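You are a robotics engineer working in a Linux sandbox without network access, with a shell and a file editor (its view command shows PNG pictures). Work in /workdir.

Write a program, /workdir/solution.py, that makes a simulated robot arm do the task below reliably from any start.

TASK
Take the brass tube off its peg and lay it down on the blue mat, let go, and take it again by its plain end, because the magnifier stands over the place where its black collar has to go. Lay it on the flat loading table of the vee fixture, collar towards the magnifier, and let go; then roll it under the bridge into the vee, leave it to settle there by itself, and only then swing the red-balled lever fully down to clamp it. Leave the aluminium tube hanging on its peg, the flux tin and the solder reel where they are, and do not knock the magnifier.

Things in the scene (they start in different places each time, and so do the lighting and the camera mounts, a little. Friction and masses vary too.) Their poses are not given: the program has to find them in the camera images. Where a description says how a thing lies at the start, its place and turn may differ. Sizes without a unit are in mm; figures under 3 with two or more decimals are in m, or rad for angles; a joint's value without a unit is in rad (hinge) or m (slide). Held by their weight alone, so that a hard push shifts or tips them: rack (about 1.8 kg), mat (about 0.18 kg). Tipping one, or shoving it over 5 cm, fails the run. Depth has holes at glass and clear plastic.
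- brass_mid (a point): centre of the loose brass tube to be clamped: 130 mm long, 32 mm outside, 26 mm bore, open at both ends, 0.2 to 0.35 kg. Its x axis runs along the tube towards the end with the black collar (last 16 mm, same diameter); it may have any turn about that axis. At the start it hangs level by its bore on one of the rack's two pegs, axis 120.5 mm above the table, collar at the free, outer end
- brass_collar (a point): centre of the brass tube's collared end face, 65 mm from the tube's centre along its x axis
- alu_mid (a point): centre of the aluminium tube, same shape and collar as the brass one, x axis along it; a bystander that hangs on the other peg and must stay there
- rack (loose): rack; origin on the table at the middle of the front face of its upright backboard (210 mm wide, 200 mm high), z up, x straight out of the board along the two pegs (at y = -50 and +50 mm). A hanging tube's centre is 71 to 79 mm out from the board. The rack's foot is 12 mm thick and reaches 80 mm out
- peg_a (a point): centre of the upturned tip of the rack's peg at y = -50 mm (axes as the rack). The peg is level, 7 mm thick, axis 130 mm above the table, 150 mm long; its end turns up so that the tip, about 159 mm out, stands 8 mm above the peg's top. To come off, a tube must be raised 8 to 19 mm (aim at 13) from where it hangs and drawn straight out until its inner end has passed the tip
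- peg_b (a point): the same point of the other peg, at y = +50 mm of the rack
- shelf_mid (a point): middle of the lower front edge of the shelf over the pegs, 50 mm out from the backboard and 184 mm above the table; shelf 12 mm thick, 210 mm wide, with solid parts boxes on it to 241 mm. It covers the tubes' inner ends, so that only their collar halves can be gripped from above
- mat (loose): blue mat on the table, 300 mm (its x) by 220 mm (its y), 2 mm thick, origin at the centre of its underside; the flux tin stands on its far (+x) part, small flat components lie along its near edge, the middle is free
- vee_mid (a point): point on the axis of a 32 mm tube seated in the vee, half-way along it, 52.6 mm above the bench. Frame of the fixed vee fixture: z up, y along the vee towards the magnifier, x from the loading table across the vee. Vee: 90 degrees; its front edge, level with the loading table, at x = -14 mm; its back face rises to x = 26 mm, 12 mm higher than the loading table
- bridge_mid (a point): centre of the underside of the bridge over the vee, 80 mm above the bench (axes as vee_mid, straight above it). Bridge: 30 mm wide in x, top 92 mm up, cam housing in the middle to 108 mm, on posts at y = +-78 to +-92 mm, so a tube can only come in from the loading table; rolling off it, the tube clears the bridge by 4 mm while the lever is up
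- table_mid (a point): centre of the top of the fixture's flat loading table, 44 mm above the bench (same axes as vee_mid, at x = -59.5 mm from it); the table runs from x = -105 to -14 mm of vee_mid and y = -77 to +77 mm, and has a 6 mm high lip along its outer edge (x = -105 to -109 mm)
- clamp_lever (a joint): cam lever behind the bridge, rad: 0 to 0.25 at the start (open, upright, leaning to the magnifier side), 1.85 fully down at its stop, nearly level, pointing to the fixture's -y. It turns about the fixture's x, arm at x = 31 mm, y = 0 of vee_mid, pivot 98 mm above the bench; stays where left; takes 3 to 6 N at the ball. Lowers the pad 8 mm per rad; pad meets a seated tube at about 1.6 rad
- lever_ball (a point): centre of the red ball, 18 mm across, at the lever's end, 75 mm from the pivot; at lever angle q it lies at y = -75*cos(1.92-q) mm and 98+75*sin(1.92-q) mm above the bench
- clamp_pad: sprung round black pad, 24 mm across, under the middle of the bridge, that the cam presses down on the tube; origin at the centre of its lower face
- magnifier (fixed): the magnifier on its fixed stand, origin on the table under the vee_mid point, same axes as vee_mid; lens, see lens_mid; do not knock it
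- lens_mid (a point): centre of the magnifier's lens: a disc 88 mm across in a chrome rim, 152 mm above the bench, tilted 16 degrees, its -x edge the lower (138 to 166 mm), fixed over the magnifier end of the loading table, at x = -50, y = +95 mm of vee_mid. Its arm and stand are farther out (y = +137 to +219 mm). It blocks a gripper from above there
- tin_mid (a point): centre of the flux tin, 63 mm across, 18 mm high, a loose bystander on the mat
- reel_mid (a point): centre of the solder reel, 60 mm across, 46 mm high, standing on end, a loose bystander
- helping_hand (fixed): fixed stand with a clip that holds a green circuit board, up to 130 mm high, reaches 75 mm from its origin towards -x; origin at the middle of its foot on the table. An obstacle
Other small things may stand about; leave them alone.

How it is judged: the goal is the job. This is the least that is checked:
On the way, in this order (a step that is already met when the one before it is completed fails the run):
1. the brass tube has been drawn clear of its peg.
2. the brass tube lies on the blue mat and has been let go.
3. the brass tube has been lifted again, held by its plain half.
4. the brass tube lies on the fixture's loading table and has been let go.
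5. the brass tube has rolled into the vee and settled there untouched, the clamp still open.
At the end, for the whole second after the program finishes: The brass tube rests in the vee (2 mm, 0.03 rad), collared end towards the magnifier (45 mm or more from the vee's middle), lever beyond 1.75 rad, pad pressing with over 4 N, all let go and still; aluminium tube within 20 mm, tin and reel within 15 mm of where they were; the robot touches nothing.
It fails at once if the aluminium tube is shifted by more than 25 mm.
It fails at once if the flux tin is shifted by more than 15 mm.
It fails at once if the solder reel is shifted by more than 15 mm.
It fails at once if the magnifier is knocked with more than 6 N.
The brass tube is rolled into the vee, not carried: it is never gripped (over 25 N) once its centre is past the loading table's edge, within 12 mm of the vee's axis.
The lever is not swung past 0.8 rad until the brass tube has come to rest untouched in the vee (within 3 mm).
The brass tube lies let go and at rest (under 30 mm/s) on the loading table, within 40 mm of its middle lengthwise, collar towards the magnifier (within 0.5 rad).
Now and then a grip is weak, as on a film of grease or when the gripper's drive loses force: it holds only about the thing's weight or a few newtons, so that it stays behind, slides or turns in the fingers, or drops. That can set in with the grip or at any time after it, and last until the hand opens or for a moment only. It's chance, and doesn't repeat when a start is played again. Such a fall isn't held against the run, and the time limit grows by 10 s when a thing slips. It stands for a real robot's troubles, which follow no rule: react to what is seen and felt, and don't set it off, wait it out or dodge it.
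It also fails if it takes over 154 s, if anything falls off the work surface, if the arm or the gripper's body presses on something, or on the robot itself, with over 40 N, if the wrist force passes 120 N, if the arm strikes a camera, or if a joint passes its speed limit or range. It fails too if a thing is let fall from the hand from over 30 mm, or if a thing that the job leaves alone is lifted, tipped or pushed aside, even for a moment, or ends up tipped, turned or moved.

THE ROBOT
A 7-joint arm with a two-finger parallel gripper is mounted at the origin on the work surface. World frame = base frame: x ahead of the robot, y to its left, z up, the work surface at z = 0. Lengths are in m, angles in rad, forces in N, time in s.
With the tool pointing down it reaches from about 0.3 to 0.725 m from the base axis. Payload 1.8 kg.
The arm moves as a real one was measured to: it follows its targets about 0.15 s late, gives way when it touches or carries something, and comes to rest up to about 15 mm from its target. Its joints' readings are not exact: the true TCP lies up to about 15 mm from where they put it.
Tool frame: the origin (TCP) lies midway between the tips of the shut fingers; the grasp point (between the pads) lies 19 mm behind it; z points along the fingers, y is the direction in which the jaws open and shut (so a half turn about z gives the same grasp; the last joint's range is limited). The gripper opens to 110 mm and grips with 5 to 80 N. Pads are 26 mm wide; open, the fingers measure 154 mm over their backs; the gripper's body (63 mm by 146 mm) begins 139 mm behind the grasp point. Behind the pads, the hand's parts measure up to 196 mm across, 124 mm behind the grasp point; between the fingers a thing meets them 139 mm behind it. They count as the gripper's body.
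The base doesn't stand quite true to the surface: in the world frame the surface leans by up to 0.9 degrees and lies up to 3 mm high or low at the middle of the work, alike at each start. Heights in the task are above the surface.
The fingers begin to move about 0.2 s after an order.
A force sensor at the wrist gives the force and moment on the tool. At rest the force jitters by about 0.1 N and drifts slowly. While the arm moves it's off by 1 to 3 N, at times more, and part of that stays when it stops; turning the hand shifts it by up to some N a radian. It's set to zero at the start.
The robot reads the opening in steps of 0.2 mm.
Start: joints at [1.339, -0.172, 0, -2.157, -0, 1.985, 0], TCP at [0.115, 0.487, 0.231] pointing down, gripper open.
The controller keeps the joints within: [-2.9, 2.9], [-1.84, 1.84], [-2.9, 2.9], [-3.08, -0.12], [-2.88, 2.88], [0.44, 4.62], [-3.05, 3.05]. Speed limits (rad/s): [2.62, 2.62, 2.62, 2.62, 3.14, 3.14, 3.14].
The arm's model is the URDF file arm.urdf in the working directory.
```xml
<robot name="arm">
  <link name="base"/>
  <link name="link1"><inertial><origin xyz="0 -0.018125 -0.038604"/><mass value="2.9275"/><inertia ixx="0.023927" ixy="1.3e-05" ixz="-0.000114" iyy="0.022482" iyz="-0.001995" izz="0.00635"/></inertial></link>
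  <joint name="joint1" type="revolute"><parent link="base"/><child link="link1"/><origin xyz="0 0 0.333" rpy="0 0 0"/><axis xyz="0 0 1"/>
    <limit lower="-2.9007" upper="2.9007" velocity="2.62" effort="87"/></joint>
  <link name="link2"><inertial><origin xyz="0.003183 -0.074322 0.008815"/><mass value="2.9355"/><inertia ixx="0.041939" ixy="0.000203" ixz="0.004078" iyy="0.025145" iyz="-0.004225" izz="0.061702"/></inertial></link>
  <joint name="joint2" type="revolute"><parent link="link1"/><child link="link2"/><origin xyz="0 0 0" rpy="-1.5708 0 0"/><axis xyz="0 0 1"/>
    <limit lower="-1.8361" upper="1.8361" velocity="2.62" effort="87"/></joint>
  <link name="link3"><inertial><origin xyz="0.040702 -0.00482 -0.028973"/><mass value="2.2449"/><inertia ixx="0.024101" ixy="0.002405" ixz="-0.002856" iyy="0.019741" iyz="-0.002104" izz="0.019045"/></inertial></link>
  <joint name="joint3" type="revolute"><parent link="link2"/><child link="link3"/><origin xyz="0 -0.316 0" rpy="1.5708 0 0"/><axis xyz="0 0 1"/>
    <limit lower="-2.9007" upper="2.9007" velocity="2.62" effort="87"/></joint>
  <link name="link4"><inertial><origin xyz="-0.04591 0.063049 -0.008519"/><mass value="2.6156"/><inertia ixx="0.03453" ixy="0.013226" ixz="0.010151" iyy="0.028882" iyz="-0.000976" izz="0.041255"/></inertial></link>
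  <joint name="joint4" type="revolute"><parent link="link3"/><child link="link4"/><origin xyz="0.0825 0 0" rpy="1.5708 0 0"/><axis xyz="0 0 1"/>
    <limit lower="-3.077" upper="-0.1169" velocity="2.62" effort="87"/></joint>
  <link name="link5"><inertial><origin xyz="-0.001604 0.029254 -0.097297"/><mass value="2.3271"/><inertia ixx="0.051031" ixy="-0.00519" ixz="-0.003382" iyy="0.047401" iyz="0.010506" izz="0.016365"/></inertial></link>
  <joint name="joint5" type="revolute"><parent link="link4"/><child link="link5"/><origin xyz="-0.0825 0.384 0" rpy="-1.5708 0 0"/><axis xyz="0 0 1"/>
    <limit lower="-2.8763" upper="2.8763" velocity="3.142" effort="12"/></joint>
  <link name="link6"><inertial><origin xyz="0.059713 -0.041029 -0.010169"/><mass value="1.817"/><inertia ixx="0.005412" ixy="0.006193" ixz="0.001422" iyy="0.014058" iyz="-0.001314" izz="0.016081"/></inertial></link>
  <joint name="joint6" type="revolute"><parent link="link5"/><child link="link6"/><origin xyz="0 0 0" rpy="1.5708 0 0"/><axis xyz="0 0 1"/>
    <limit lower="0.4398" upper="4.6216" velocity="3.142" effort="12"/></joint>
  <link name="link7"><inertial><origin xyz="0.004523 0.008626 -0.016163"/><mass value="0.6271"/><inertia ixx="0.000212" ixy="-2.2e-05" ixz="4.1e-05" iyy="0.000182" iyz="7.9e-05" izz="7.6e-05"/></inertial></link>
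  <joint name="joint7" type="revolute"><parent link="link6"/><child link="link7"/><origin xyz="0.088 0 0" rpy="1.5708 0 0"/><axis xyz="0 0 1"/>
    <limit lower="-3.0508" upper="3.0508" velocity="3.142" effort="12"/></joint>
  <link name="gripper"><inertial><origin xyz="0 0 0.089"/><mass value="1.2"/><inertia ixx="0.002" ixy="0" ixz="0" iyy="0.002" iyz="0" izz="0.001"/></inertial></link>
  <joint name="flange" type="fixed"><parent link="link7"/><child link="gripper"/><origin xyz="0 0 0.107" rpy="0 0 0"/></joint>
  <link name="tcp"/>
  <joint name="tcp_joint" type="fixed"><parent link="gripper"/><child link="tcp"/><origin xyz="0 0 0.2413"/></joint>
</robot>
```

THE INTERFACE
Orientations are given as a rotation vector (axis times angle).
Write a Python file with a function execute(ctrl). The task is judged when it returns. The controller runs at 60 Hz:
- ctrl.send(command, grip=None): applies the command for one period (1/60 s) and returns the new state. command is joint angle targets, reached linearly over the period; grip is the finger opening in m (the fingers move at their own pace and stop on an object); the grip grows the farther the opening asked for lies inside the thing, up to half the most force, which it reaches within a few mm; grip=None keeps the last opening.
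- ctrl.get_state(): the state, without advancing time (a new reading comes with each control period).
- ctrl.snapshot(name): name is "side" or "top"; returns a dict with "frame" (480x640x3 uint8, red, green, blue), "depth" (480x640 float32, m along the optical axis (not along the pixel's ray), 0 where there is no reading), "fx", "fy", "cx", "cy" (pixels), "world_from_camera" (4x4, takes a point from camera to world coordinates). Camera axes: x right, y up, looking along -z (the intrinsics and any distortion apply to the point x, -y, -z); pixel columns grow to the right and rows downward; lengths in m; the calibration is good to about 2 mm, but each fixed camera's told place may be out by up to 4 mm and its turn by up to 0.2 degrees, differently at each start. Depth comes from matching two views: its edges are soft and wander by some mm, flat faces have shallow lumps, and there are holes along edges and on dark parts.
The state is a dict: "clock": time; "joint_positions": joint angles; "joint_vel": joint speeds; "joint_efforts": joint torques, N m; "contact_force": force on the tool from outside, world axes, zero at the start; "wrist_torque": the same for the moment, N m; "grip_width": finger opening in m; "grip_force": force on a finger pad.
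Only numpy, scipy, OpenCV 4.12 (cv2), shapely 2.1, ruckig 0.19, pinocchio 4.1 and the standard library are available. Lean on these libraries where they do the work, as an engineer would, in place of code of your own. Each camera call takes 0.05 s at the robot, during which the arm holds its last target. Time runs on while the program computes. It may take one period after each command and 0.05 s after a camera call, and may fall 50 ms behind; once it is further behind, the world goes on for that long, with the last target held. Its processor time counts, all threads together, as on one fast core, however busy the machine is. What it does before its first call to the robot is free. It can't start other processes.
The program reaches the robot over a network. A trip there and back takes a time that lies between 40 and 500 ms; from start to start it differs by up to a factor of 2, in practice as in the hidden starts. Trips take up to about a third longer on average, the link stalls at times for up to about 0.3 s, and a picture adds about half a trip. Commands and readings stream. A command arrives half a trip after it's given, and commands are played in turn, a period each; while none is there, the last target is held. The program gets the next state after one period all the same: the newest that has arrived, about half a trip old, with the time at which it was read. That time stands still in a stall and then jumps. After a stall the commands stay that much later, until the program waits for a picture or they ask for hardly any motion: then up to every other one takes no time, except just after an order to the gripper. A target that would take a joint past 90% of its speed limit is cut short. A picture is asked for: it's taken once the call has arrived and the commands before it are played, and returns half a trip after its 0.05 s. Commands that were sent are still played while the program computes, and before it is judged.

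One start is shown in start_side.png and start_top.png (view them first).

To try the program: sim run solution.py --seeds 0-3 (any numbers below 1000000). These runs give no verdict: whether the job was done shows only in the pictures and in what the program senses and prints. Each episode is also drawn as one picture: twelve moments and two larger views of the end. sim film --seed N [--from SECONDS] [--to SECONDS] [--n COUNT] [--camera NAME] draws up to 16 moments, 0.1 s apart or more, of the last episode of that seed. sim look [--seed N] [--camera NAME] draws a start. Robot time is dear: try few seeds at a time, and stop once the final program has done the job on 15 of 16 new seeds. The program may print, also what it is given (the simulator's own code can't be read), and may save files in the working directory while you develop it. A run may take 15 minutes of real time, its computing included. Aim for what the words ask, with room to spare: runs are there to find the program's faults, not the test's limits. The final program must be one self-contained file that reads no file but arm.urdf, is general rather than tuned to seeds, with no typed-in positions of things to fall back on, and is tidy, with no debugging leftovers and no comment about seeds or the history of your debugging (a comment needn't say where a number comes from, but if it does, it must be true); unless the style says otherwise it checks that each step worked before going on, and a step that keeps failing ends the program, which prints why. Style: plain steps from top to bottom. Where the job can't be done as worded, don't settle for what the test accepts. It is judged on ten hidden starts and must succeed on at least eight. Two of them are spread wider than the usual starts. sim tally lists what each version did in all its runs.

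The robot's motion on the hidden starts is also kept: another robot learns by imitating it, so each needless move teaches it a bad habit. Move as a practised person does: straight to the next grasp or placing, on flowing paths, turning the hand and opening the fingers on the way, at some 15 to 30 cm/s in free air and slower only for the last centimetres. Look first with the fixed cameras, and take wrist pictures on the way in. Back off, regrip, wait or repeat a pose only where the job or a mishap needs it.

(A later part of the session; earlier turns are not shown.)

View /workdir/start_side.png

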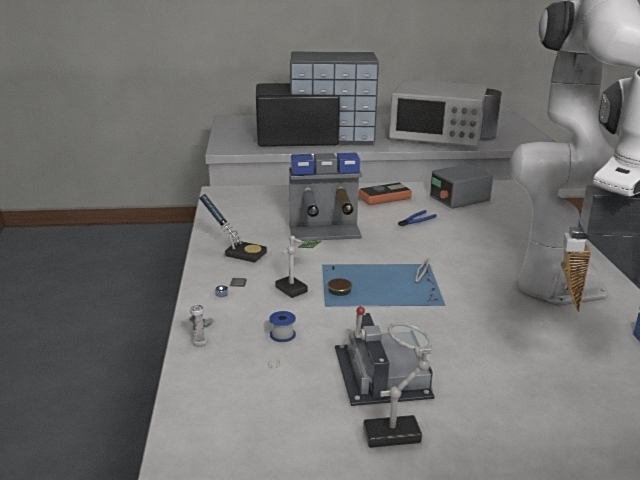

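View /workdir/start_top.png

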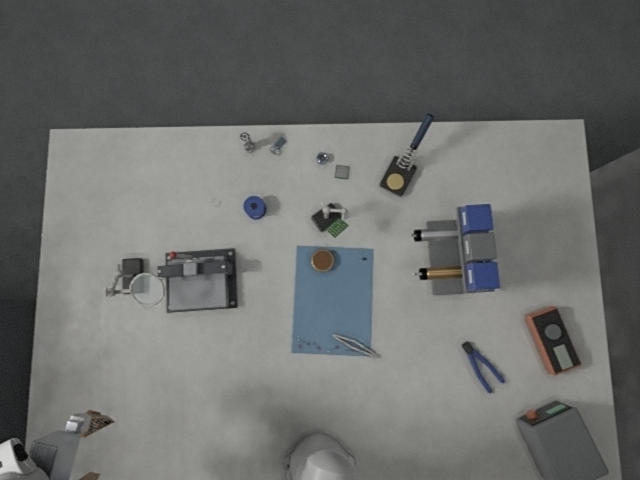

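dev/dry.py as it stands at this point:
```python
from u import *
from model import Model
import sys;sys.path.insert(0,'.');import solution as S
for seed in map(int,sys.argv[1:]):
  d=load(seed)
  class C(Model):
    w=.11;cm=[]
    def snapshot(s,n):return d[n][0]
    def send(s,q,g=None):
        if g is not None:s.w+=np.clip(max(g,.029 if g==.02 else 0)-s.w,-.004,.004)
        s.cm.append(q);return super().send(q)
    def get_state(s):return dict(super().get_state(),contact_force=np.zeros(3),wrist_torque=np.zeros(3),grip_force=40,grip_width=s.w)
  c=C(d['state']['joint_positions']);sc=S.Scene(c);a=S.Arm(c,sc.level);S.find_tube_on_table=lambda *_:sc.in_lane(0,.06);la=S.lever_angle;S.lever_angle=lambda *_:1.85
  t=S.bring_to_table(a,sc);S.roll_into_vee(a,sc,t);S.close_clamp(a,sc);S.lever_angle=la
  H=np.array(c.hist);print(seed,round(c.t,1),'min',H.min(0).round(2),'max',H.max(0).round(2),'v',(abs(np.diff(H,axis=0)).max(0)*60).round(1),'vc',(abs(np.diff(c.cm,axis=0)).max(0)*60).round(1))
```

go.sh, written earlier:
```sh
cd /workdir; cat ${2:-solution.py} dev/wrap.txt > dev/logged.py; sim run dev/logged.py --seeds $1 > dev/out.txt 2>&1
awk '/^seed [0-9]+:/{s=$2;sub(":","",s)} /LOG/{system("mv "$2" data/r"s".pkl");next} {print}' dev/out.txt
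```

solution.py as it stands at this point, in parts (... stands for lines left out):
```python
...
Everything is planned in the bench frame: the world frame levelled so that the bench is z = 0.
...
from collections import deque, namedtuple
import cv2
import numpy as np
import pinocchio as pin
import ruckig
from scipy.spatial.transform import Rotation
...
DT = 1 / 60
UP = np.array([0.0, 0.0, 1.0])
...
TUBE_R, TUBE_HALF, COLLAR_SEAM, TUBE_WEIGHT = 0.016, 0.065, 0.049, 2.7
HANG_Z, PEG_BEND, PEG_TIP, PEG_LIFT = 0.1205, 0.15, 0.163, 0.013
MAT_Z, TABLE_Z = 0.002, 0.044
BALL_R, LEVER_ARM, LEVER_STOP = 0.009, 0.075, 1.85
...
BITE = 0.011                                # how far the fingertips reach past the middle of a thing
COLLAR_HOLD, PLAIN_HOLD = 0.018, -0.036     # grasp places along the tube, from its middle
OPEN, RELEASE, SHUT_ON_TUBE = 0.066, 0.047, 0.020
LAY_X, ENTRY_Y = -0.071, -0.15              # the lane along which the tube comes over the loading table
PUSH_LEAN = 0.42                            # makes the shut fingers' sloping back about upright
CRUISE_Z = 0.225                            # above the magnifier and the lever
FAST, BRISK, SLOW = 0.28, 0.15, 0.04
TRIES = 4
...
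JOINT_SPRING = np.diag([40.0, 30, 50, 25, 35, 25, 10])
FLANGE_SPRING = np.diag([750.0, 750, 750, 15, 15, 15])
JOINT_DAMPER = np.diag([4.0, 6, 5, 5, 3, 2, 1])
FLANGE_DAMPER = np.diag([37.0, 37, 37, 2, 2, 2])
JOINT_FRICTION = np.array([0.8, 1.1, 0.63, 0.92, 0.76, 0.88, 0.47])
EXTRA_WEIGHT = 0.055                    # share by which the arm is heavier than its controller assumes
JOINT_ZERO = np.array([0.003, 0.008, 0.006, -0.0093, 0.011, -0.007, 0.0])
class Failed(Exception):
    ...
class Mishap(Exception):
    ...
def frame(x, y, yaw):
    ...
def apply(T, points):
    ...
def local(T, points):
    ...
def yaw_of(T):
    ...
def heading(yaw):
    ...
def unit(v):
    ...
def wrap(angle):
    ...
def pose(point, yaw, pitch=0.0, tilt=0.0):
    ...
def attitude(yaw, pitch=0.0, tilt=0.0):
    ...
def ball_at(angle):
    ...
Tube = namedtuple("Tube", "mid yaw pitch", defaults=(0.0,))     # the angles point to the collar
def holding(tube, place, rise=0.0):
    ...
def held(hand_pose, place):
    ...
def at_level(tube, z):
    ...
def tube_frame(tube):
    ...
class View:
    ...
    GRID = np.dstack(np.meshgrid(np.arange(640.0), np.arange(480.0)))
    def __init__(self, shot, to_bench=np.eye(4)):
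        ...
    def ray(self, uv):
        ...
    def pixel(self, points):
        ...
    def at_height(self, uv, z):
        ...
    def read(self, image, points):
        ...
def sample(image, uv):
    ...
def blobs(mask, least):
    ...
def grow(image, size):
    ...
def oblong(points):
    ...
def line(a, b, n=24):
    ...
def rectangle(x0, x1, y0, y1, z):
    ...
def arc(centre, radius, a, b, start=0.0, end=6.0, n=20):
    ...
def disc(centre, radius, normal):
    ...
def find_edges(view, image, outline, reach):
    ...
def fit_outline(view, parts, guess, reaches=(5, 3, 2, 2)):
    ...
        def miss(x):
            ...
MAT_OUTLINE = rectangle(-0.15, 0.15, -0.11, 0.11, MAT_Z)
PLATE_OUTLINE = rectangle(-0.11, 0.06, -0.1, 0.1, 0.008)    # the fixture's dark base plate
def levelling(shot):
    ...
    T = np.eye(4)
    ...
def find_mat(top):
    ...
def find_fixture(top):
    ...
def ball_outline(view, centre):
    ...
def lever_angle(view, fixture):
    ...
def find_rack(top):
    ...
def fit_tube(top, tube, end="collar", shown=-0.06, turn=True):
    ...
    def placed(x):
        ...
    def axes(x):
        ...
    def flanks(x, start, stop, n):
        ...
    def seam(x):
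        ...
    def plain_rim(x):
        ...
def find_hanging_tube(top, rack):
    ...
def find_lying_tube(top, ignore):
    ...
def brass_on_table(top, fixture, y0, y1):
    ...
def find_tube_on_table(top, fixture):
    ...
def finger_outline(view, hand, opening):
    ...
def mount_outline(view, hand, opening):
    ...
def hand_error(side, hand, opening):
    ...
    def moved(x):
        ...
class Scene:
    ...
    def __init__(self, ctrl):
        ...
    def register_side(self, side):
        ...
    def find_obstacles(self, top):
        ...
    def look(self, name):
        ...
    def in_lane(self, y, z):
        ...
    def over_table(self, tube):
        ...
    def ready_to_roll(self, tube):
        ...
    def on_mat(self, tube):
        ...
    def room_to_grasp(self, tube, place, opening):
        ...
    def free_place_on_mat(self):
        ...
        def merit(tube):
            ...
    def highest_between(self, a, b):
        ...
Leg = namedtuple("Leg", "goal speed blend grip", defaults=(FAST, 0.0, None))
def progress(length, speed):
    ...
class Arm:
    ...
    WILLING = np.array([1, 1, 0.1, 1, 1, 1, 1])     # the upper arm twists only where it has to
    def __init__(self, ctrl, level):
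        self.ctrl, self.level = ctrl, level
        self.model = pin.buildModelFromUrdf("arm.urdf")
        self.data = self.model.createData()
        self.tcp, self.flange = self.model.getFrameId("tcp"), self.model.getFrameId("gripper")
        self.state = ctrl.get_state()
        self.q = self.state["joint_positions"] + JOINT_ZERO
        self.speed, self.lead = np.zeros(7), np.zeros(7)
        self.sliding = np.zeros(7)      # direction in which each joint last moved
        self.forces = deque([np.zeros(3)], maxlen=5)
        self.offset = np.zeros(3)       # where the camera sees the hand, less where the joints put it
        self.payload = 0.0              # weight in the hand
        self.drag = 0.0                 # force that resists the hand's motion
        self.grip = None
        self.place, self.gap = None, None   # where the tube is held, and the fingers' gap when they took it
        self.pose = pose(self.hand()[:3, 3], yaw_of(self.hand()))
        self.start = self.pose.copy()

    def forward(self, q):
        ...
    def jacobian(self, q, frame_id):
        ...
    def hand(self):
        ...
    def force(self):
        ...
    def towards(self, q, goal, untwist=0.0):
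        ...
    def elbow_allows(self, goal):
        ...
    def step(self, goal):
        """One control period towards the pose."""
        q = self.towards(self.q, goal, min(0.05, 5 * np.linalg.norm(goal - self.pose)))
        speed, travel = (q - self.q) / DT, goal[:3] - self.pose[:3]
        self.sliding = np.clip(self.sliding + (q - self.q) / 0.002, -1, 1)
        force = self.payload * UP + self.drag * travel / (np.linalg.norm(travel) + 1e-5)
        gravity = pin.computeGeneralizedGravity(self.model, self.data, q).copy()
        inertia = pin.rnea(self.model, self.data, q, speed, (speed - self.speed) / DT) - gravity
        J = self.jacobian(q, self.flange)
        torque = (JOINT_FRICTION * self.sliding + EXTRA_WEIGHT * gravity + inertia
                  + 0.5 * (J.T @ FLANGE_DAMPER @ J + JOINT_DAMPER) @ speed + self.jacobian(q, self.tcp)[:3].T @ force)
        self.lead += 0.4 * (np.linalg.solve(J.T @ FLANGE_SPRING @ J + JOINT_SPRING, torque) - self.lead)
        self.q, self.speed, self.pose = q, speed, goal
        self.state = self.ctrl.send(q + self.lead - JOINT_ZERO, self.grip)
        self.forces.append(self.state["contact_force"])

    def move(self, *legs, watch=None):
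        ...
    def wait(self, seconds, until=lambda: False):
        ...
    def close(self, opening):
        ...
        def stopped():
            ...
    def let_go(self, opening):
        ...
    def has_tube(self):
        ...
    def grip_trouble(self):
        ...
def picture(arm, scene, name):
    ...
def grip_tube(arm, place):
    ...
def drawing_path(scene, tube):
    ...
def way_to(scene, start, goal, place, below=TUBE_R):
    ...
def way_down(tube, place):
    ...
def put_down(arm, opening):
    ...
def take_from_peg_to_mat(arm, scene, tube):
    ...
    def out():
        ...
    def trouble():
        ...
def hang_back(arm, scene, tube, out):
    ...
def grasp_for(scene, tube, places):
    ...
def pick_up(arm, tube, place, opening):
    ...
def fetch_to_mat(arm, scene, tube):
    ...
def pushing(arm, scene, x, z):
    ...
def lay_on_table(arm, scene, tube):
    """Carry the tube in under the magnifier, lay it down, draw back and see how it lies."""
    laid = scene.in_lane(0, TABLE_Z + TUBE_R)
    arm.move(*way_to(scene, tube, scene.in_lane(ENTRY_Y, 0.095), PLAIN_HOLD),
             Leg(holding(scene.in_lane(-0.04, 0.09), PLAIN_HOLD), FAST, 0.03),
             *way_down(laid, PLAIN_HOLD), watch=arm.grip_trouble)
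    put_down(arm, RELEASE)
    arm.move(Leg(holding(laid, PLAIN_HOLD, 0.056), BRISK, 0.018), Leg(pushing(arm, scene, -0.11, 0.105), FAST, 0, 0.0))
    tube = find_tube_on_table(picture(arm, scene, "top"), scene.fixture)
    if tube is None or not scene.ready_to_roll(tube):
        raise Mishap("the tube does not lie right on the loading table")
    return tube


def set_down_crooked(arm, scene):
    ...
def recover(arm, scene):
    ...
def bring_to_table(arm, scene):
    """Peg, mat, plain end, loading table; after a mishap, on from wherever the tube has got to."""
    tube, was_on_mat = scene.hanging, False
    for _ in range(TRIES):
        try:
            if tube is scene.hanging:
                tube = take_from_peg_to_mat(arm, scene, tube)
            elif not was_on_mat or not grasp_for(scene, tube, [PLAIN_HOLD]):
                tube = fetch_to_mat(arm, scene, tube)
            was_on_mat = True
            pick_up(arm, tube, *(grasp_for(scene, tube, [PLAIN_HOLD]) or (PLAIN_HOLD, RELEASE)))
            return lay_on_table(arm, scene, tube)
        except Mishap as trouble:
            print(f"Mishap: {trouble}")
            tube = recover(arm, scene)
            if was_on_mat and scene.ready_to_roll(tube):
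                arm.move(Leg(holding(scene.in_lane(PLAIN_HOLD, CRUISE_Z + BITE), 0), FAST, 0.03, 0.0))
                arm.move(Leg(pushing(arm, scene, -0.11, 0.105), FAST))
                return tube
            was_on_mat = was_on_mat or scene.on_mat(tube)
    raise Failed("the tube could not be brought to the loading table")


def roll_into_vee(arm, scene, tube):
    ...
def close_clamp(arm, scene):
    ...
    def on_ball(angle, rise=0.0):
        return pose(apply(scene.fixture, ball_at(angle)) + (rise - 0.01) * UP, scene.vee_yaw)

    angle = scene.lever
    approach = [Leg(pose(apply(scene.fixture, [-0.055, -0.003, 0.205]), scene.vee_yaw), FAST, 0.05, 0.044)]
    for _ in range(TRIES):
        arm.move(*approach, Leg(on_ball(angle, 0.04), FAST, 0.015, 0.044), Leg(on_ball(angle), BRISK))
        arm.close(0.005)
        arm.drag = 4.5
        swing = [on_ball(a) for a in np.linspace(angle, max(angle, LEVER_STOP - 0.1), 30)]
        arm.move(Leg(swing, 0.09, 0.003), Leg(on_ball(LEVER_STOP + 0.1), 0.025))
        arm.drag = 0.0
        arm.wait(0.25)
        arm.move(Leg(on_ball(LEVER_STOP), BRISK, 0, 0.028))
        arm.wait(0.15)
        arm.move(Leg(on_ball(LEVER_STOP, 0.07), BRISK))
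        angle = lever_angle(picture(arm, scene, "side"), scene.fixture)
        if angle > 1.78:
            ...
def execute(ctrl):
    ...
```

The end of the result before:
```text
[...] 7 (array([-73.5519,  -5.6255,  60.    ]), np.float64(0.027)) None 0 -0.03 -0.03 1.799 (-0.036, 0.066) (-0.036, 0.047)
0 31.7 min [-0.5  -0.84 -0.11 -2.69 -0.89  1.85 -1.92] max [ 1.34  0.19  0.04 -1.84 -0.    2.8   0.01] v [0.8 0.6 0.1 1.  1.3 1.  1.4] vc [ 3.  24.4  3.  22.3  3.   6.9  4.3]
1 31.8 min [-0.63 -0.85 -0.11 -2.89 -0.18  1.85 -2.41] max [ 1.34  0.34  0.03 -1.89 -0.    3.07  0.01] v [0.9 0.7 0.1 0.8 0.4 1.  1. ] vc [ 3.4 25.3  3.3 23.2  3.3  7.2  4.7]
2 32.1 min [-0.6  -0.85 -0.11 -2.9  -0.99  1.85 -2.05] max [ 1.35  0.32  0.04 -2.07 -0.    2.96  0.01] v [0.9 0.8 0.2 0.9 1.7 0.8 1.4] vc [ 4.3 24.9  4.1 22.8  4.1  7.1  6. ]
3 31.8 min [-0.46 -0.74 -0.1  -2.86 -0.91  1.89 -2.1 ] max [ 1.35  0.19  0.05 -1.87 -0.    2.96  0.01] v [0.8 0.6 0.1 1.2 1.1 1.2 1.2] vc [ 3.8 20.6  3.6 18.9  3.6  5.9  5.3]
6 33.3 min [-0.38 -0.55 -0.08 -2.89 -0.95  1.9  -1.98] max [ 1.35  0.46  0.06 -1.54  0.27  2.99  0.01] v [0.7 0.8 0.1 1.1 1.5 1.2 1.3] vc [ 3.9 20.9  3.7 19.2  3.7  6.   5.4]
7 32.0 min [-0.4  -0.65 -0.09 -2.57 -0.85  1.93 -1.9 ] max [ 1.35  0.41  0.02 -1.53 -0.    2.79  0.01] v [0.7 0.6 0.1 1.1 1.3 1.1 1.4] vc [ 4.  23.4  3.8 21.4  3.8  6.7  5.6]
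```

```bash
cd /workdir; python - <<'E'
s=open('solution.py').read()
def R(a,b):
    global s
    assert a in s,a
    s=s.replace(a,b)
R('''        self.pose = pose(self.hand()[:3, 3], yaw_of(self.hand()))
        self.start = self.pose.copy()
''','''        roll, pitch, yaw = pin.rpy.matrixToRpy(self.hand()[:3, :3])
        self.pose = self.start = pose(self.hand()[:3, 3], yaw, -pitch, wrap(roll - np.pi))
''')
R('''        self.lead += 0.4 * (np.linalg.solve(J.T @ FLANGE_SPRING @ J + JOINT_SPRING, torque) - self.lead)
''','''        lead = np.linalg.solve(J.T @ FLANGE_SPRING @ J + JOINT_SPRING, torque)
        change = 0.4 * (lead - self.lead)
        self.lead += change * min(1, 0.01 / (abs(change).max() + 1e-9))
''')
R("angle > 1.78","angle > 1.77")
R('''    laid = scene.in_lane(0, TABLE_Z + TUBE_R)
    arm.move(*way_to(scene, tube, scene.in_lane(ENTRY_Y, 0.095), PLAIN_HOLD),
             Leg(holding(scene.in_lane(-0.04, 0.09), PLAIN_HOLD), FAST, 0.03),
             *way_down(laid, PLAIN_HOLD), watch=arm.grip_trouble)''','''    place, laid = arm.place, scene.in_lane(0, TABLE_Z + TUBE_R)
    arm.move(*way_to(scene, tube, scene.in_lane(ENTRY_Y, 0.095), place),
             Leg(holding(scene.in_lane(-0.04, 0.09), place), FAST, 0.03),
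             *way_down(laid, place), watch=arm.grip_trouble)''')
R("holding(laid, PLAIN_HOLD, 0.056)","holding(laid, place, 0.056)")
R("grasp_for(scene, tube, [PLAIN_HOLD])","grasp_for(scene, tube, plain)")
R("    tube, was_on_mat = scene.hanging, False\n","    tube, was_on_mat, plain = scene.hanging, False, (PLAIN_HOLD, PLAIN_HOLD - 0.012)\n")
open('solution.py','w').write(s)
E
python dev/dry.py 1 7 && sh dev/go.sh 1,2,6,3
```

```text
1 31.8 min [-0.63 -0.84 -0.11 -2.89 -0.18  1.85 -2.41] max [ 1.34  0.34  0.03 -1.89  0.    3.07 -0.  ] v [0.9 0.7 0.1 0.8 0.4 1.  1. ] vc [0.9 0.8 0.3 0.8 0.6 1.  1. ]
7 32.0 min [-0.4  -0.63 -0.09 -2.57 -0.85  1.92 -1.9 ] max [ 1.34  0.41  0.02 -1.53  0.    2.79 -0.  ] v [0.7 0.6 0.1 1.1 1.3 1.1 1.4] vc [0.7 0.6 0.2 1.2 1.4 1.3 1.4]
seed 1: ran (33.72 s, 0.25 s of it while the program computed)
  peaks (forces smoothed over 0.04 s; joint_speed as a share of its limit): {'wrist_N': 13.63, 'joint_speed': 0.37}
  printed:
    6.1 hand_error [-2.3 -0.4 -6.4] | trk [-1.3  0.6  0.5] F [ 0.8 -0.1  0. ] w 66.0 0
    7.6 close  | trk [-0.8  0.7  0.4] F [0.2 0.4 1. ] w 29.1 40
    12.8 let_go z 6.9 | trk [-0.8  1.4  0. ] F [-0.3  0.6  2.1] w 29.1 40
    15.0 close  | trk [-1.   0.3  0.3] F [-0.2  0.7  1.7] w 29.1 40
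    19.0 let_go z 48.6 | trk [ 0.4  1.2 -0. ] F [-0.1 -0.   2.4] w 29.1 40
    21.0 brass_on_table 394 | trk [-0.8  0.5 -0.2] F [-0.2  0.7 -0.3] w 0.5 0
    21.0 find_tube_on_table (array([-65.1,   3.4,  60. ]), np.float64(-0.025), 'lean -0.18') | trk [-0.8  0.5 -0.2] F [-0.2  0.7 -0.3] w 0.5 0
    24.7 brass_on_table 0 | trk [-0.1  0.4  0.3] F [-0.3  0.4  1. ] w 0.5 0
    27.4 close  | trk [-3.3  0.2 -0.3] F [-1.6 -0.7  1.5] w 12.7 40
    32.1 lever_angle 1.849 | trk [-0.8  1.   0.2] F [0.4 0.3 0.3] w 28.0 0
    Done: the brass tube is clamped in the vee.
seed 2: ran (54.66 s, 0.28 s of it while the program computed)
  peaks (forces smoothed over 0.04 s; joint_speed as a share of its limit): {'wrist_N': 14.15, 'joint_speed': 0.53}
  printed:
    6.7 hand_error [ 4.6 -0.7 -3.7] | trk [-1.   0.7  0.1] F [ 0.1 -0.7  0.1] w 66.0 0
    8.4 close  | trk [-0.7  0.3  0.1] F [-0.1  0.2  0.8] w 29.1 40
    14.0 let_go z 6.9 | trk [-0.7  1.5 -0. ] F [-0.2  0.1  1.2] w 29.1 40
    16.4 close  | trk [-1.1  0.3  0.8] F [-0.5  0.1  1.5] w 29.1 40
    Mishap: the tube slips in the fingers
    20.8 let_go z 13.8 | trk [-1.1 -0.7 -4.2] F [-0.2  0.   0.2] w 27.2 40
    27.4 recover (array([ 0.5672, -0.1089,  0.0178]), np.float64(1.55)) | trk [-0.2  4.1  0. ] F [ 0.1 -0.2 -0. ] w 47.0 0
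    33.3 close  | trk [-1.1  0.3  0.4] F [-0.7  0.1  1.3] w 27.5 40
    38.0 let_go z 49.5 | trk [ 0.9  1.3 -0.1] F [-0.7 -0.1  4. ] w 27.7 40
    40.4 brass_on_table 407 | trk [-0.4  0.9 -0. ] F [ 1.  -0.7  0.7] w 0.5 0
    40.4 find_tube_on_table (array([-69.7,   4.1,  60. ]), np.float64(0.033), 'lean -0.18') | trk [-0.4  0.9 -0. ] F [ 1.  -0.7  0.7] w 0.5 0
    44.9 brass_on_table 0 | trk [ 0.   0.5 -0.4] F [ 0.9  0.8 -0.3] w 0.5 0
    47.9 close  | trk [-2.   1.5 -0.2] F [-4.  -0.6  5.1] w 8.9 40
    53.0 lever_angle 1.86 | trk [-0.9  3.5  0.5] F [ 0.3 -0.  -0.6] w 28.0 0
    Done: the brass tube is clamped in the vee.
seed 6: ran (38.49 s, 0.25 s of it while the program computed)
  peaks (forces smoothed over 0.04 s; joint_speed as a share of its limit): {'wrist_N': 12.72, 'joint_speed': 0.46}
  printed:
    6.8 hand_error [-1.5  0.1 -2.3] | trk [-1.6  0.9  0.9] F [-0.1  0.6  0.3] w 66.0 0
    8.5 close  | trk [-1.4  1.   1.1] F [-0.8  0.4  1.4] w 29.1 40
    15.2 let_go z 8.1 | trk [-0.1  0.2 -0.1] F [-0.8  0.5  3.9] w 29.1 40
    17.6 close  | trk [-0.7 -0.3 -0.7] F [-0.8  0.4  1.7] w 29.1 40
    21.9 let_go z 49.3 | trk [ 0.1  1.8 -0.1] F [-0.6 -0.2  3. ] w 29.1 40
    24.6 brass_on_table 333 | trk [-0.1  0.7 -0.4] F [-0.1  0.1  0.5] w 0.5 0
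    24.6 find_tube_on_table (array([-65.8,   6.7,  60. ]), np.float64(-0.028), 'lean -0.36') | trk [-0.1  0.7 -0.4] F [-0.1  0.1  0.5] w 0.5 0
    28.6 brass_on_table 0 | trk [ 0.   0.4 -0.2] F [ 0.5  0.4 -0.1] w 0.5 0
    31.6 close  | trk [-3.   0.9  0. ] F [-1.9  0.3  1.5] w 12.7 40
    36.8 lever_angle 1.812 | trk [-1.1  2.   0.5] F [-0.1  0.3 -0.7] w 28.0 0
    Done: the brass tube is clamped in the vee.
seed 3: ran (37.29 s, 0.28 s of it while the program computed)
  peaks (forces smoothed over 0.04 s; joint_speed as a share of its limit): {'wrist_N': 12.44, 'joint_speed': 0.42}
  printed:
    6.8 hand_error [-1.5 -0.1  3.2] | trk [-1.3  0.7 -0.1] F [-0.1 -0.  -0.3] w 66.0 0
    8.6 close  | trk [-0.9  0.5  0.3] F [-0.5  0.2  1. ] w 29.1 40
    13.7 let_go z 7.7 | trk [-0.1  0.2 -0.1] F [-0.7  0.2  3.2] w 29.1 40
    16.3 close  | trk [-1.3  0.  -0.7] F [-0.3  0.1  1. ] w 29.1 40
    20.8 let_go z 49.7 | trk [-0.1  1.7 -0. ] F [-0.6 -0.4  2.8] w 29.1 40
    23.6 brass_on_table 520 | trk [-0.6  1.4 -0.5] F [ 0.1 -0.1  0.4] w 0.5 0
    23.6 find_tube_on_table (array([-70.8,   2.8,  60. ]), np.float64(0.01), 'lean -0.42') | trk [-0.6  1.4 -0.5] F [ 0.1 -0.1  0.4] w 0.5 0
    27.6 brass_on_table 0 | trk [ 0.1  0.7 -0.2] F [ 0.   0.3 -0.1] w 0.5 0
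    30.7 close  | trk [-3.9  0.5 -0. ] F [-1.5 -1.4  0.6] w 12.7 40
    35.7 lever_angle 1.896 | trk [-1.2  1.8  0.5] F [-0.1  0.2 -0.6] w 28.0 0
    Done: the brass tube is clamped in the vee.
seed 1 drawn, picture: /workdir/pics/film_25_1.png
seed 2 drawn, picture: /workdir/pics/film_25_2.png
seed 3 drawn, picture: /workdir/pics/film_25_3.png
seed 6 drawn, picture: /workdir/pics/film_25_6.png
4 run
```

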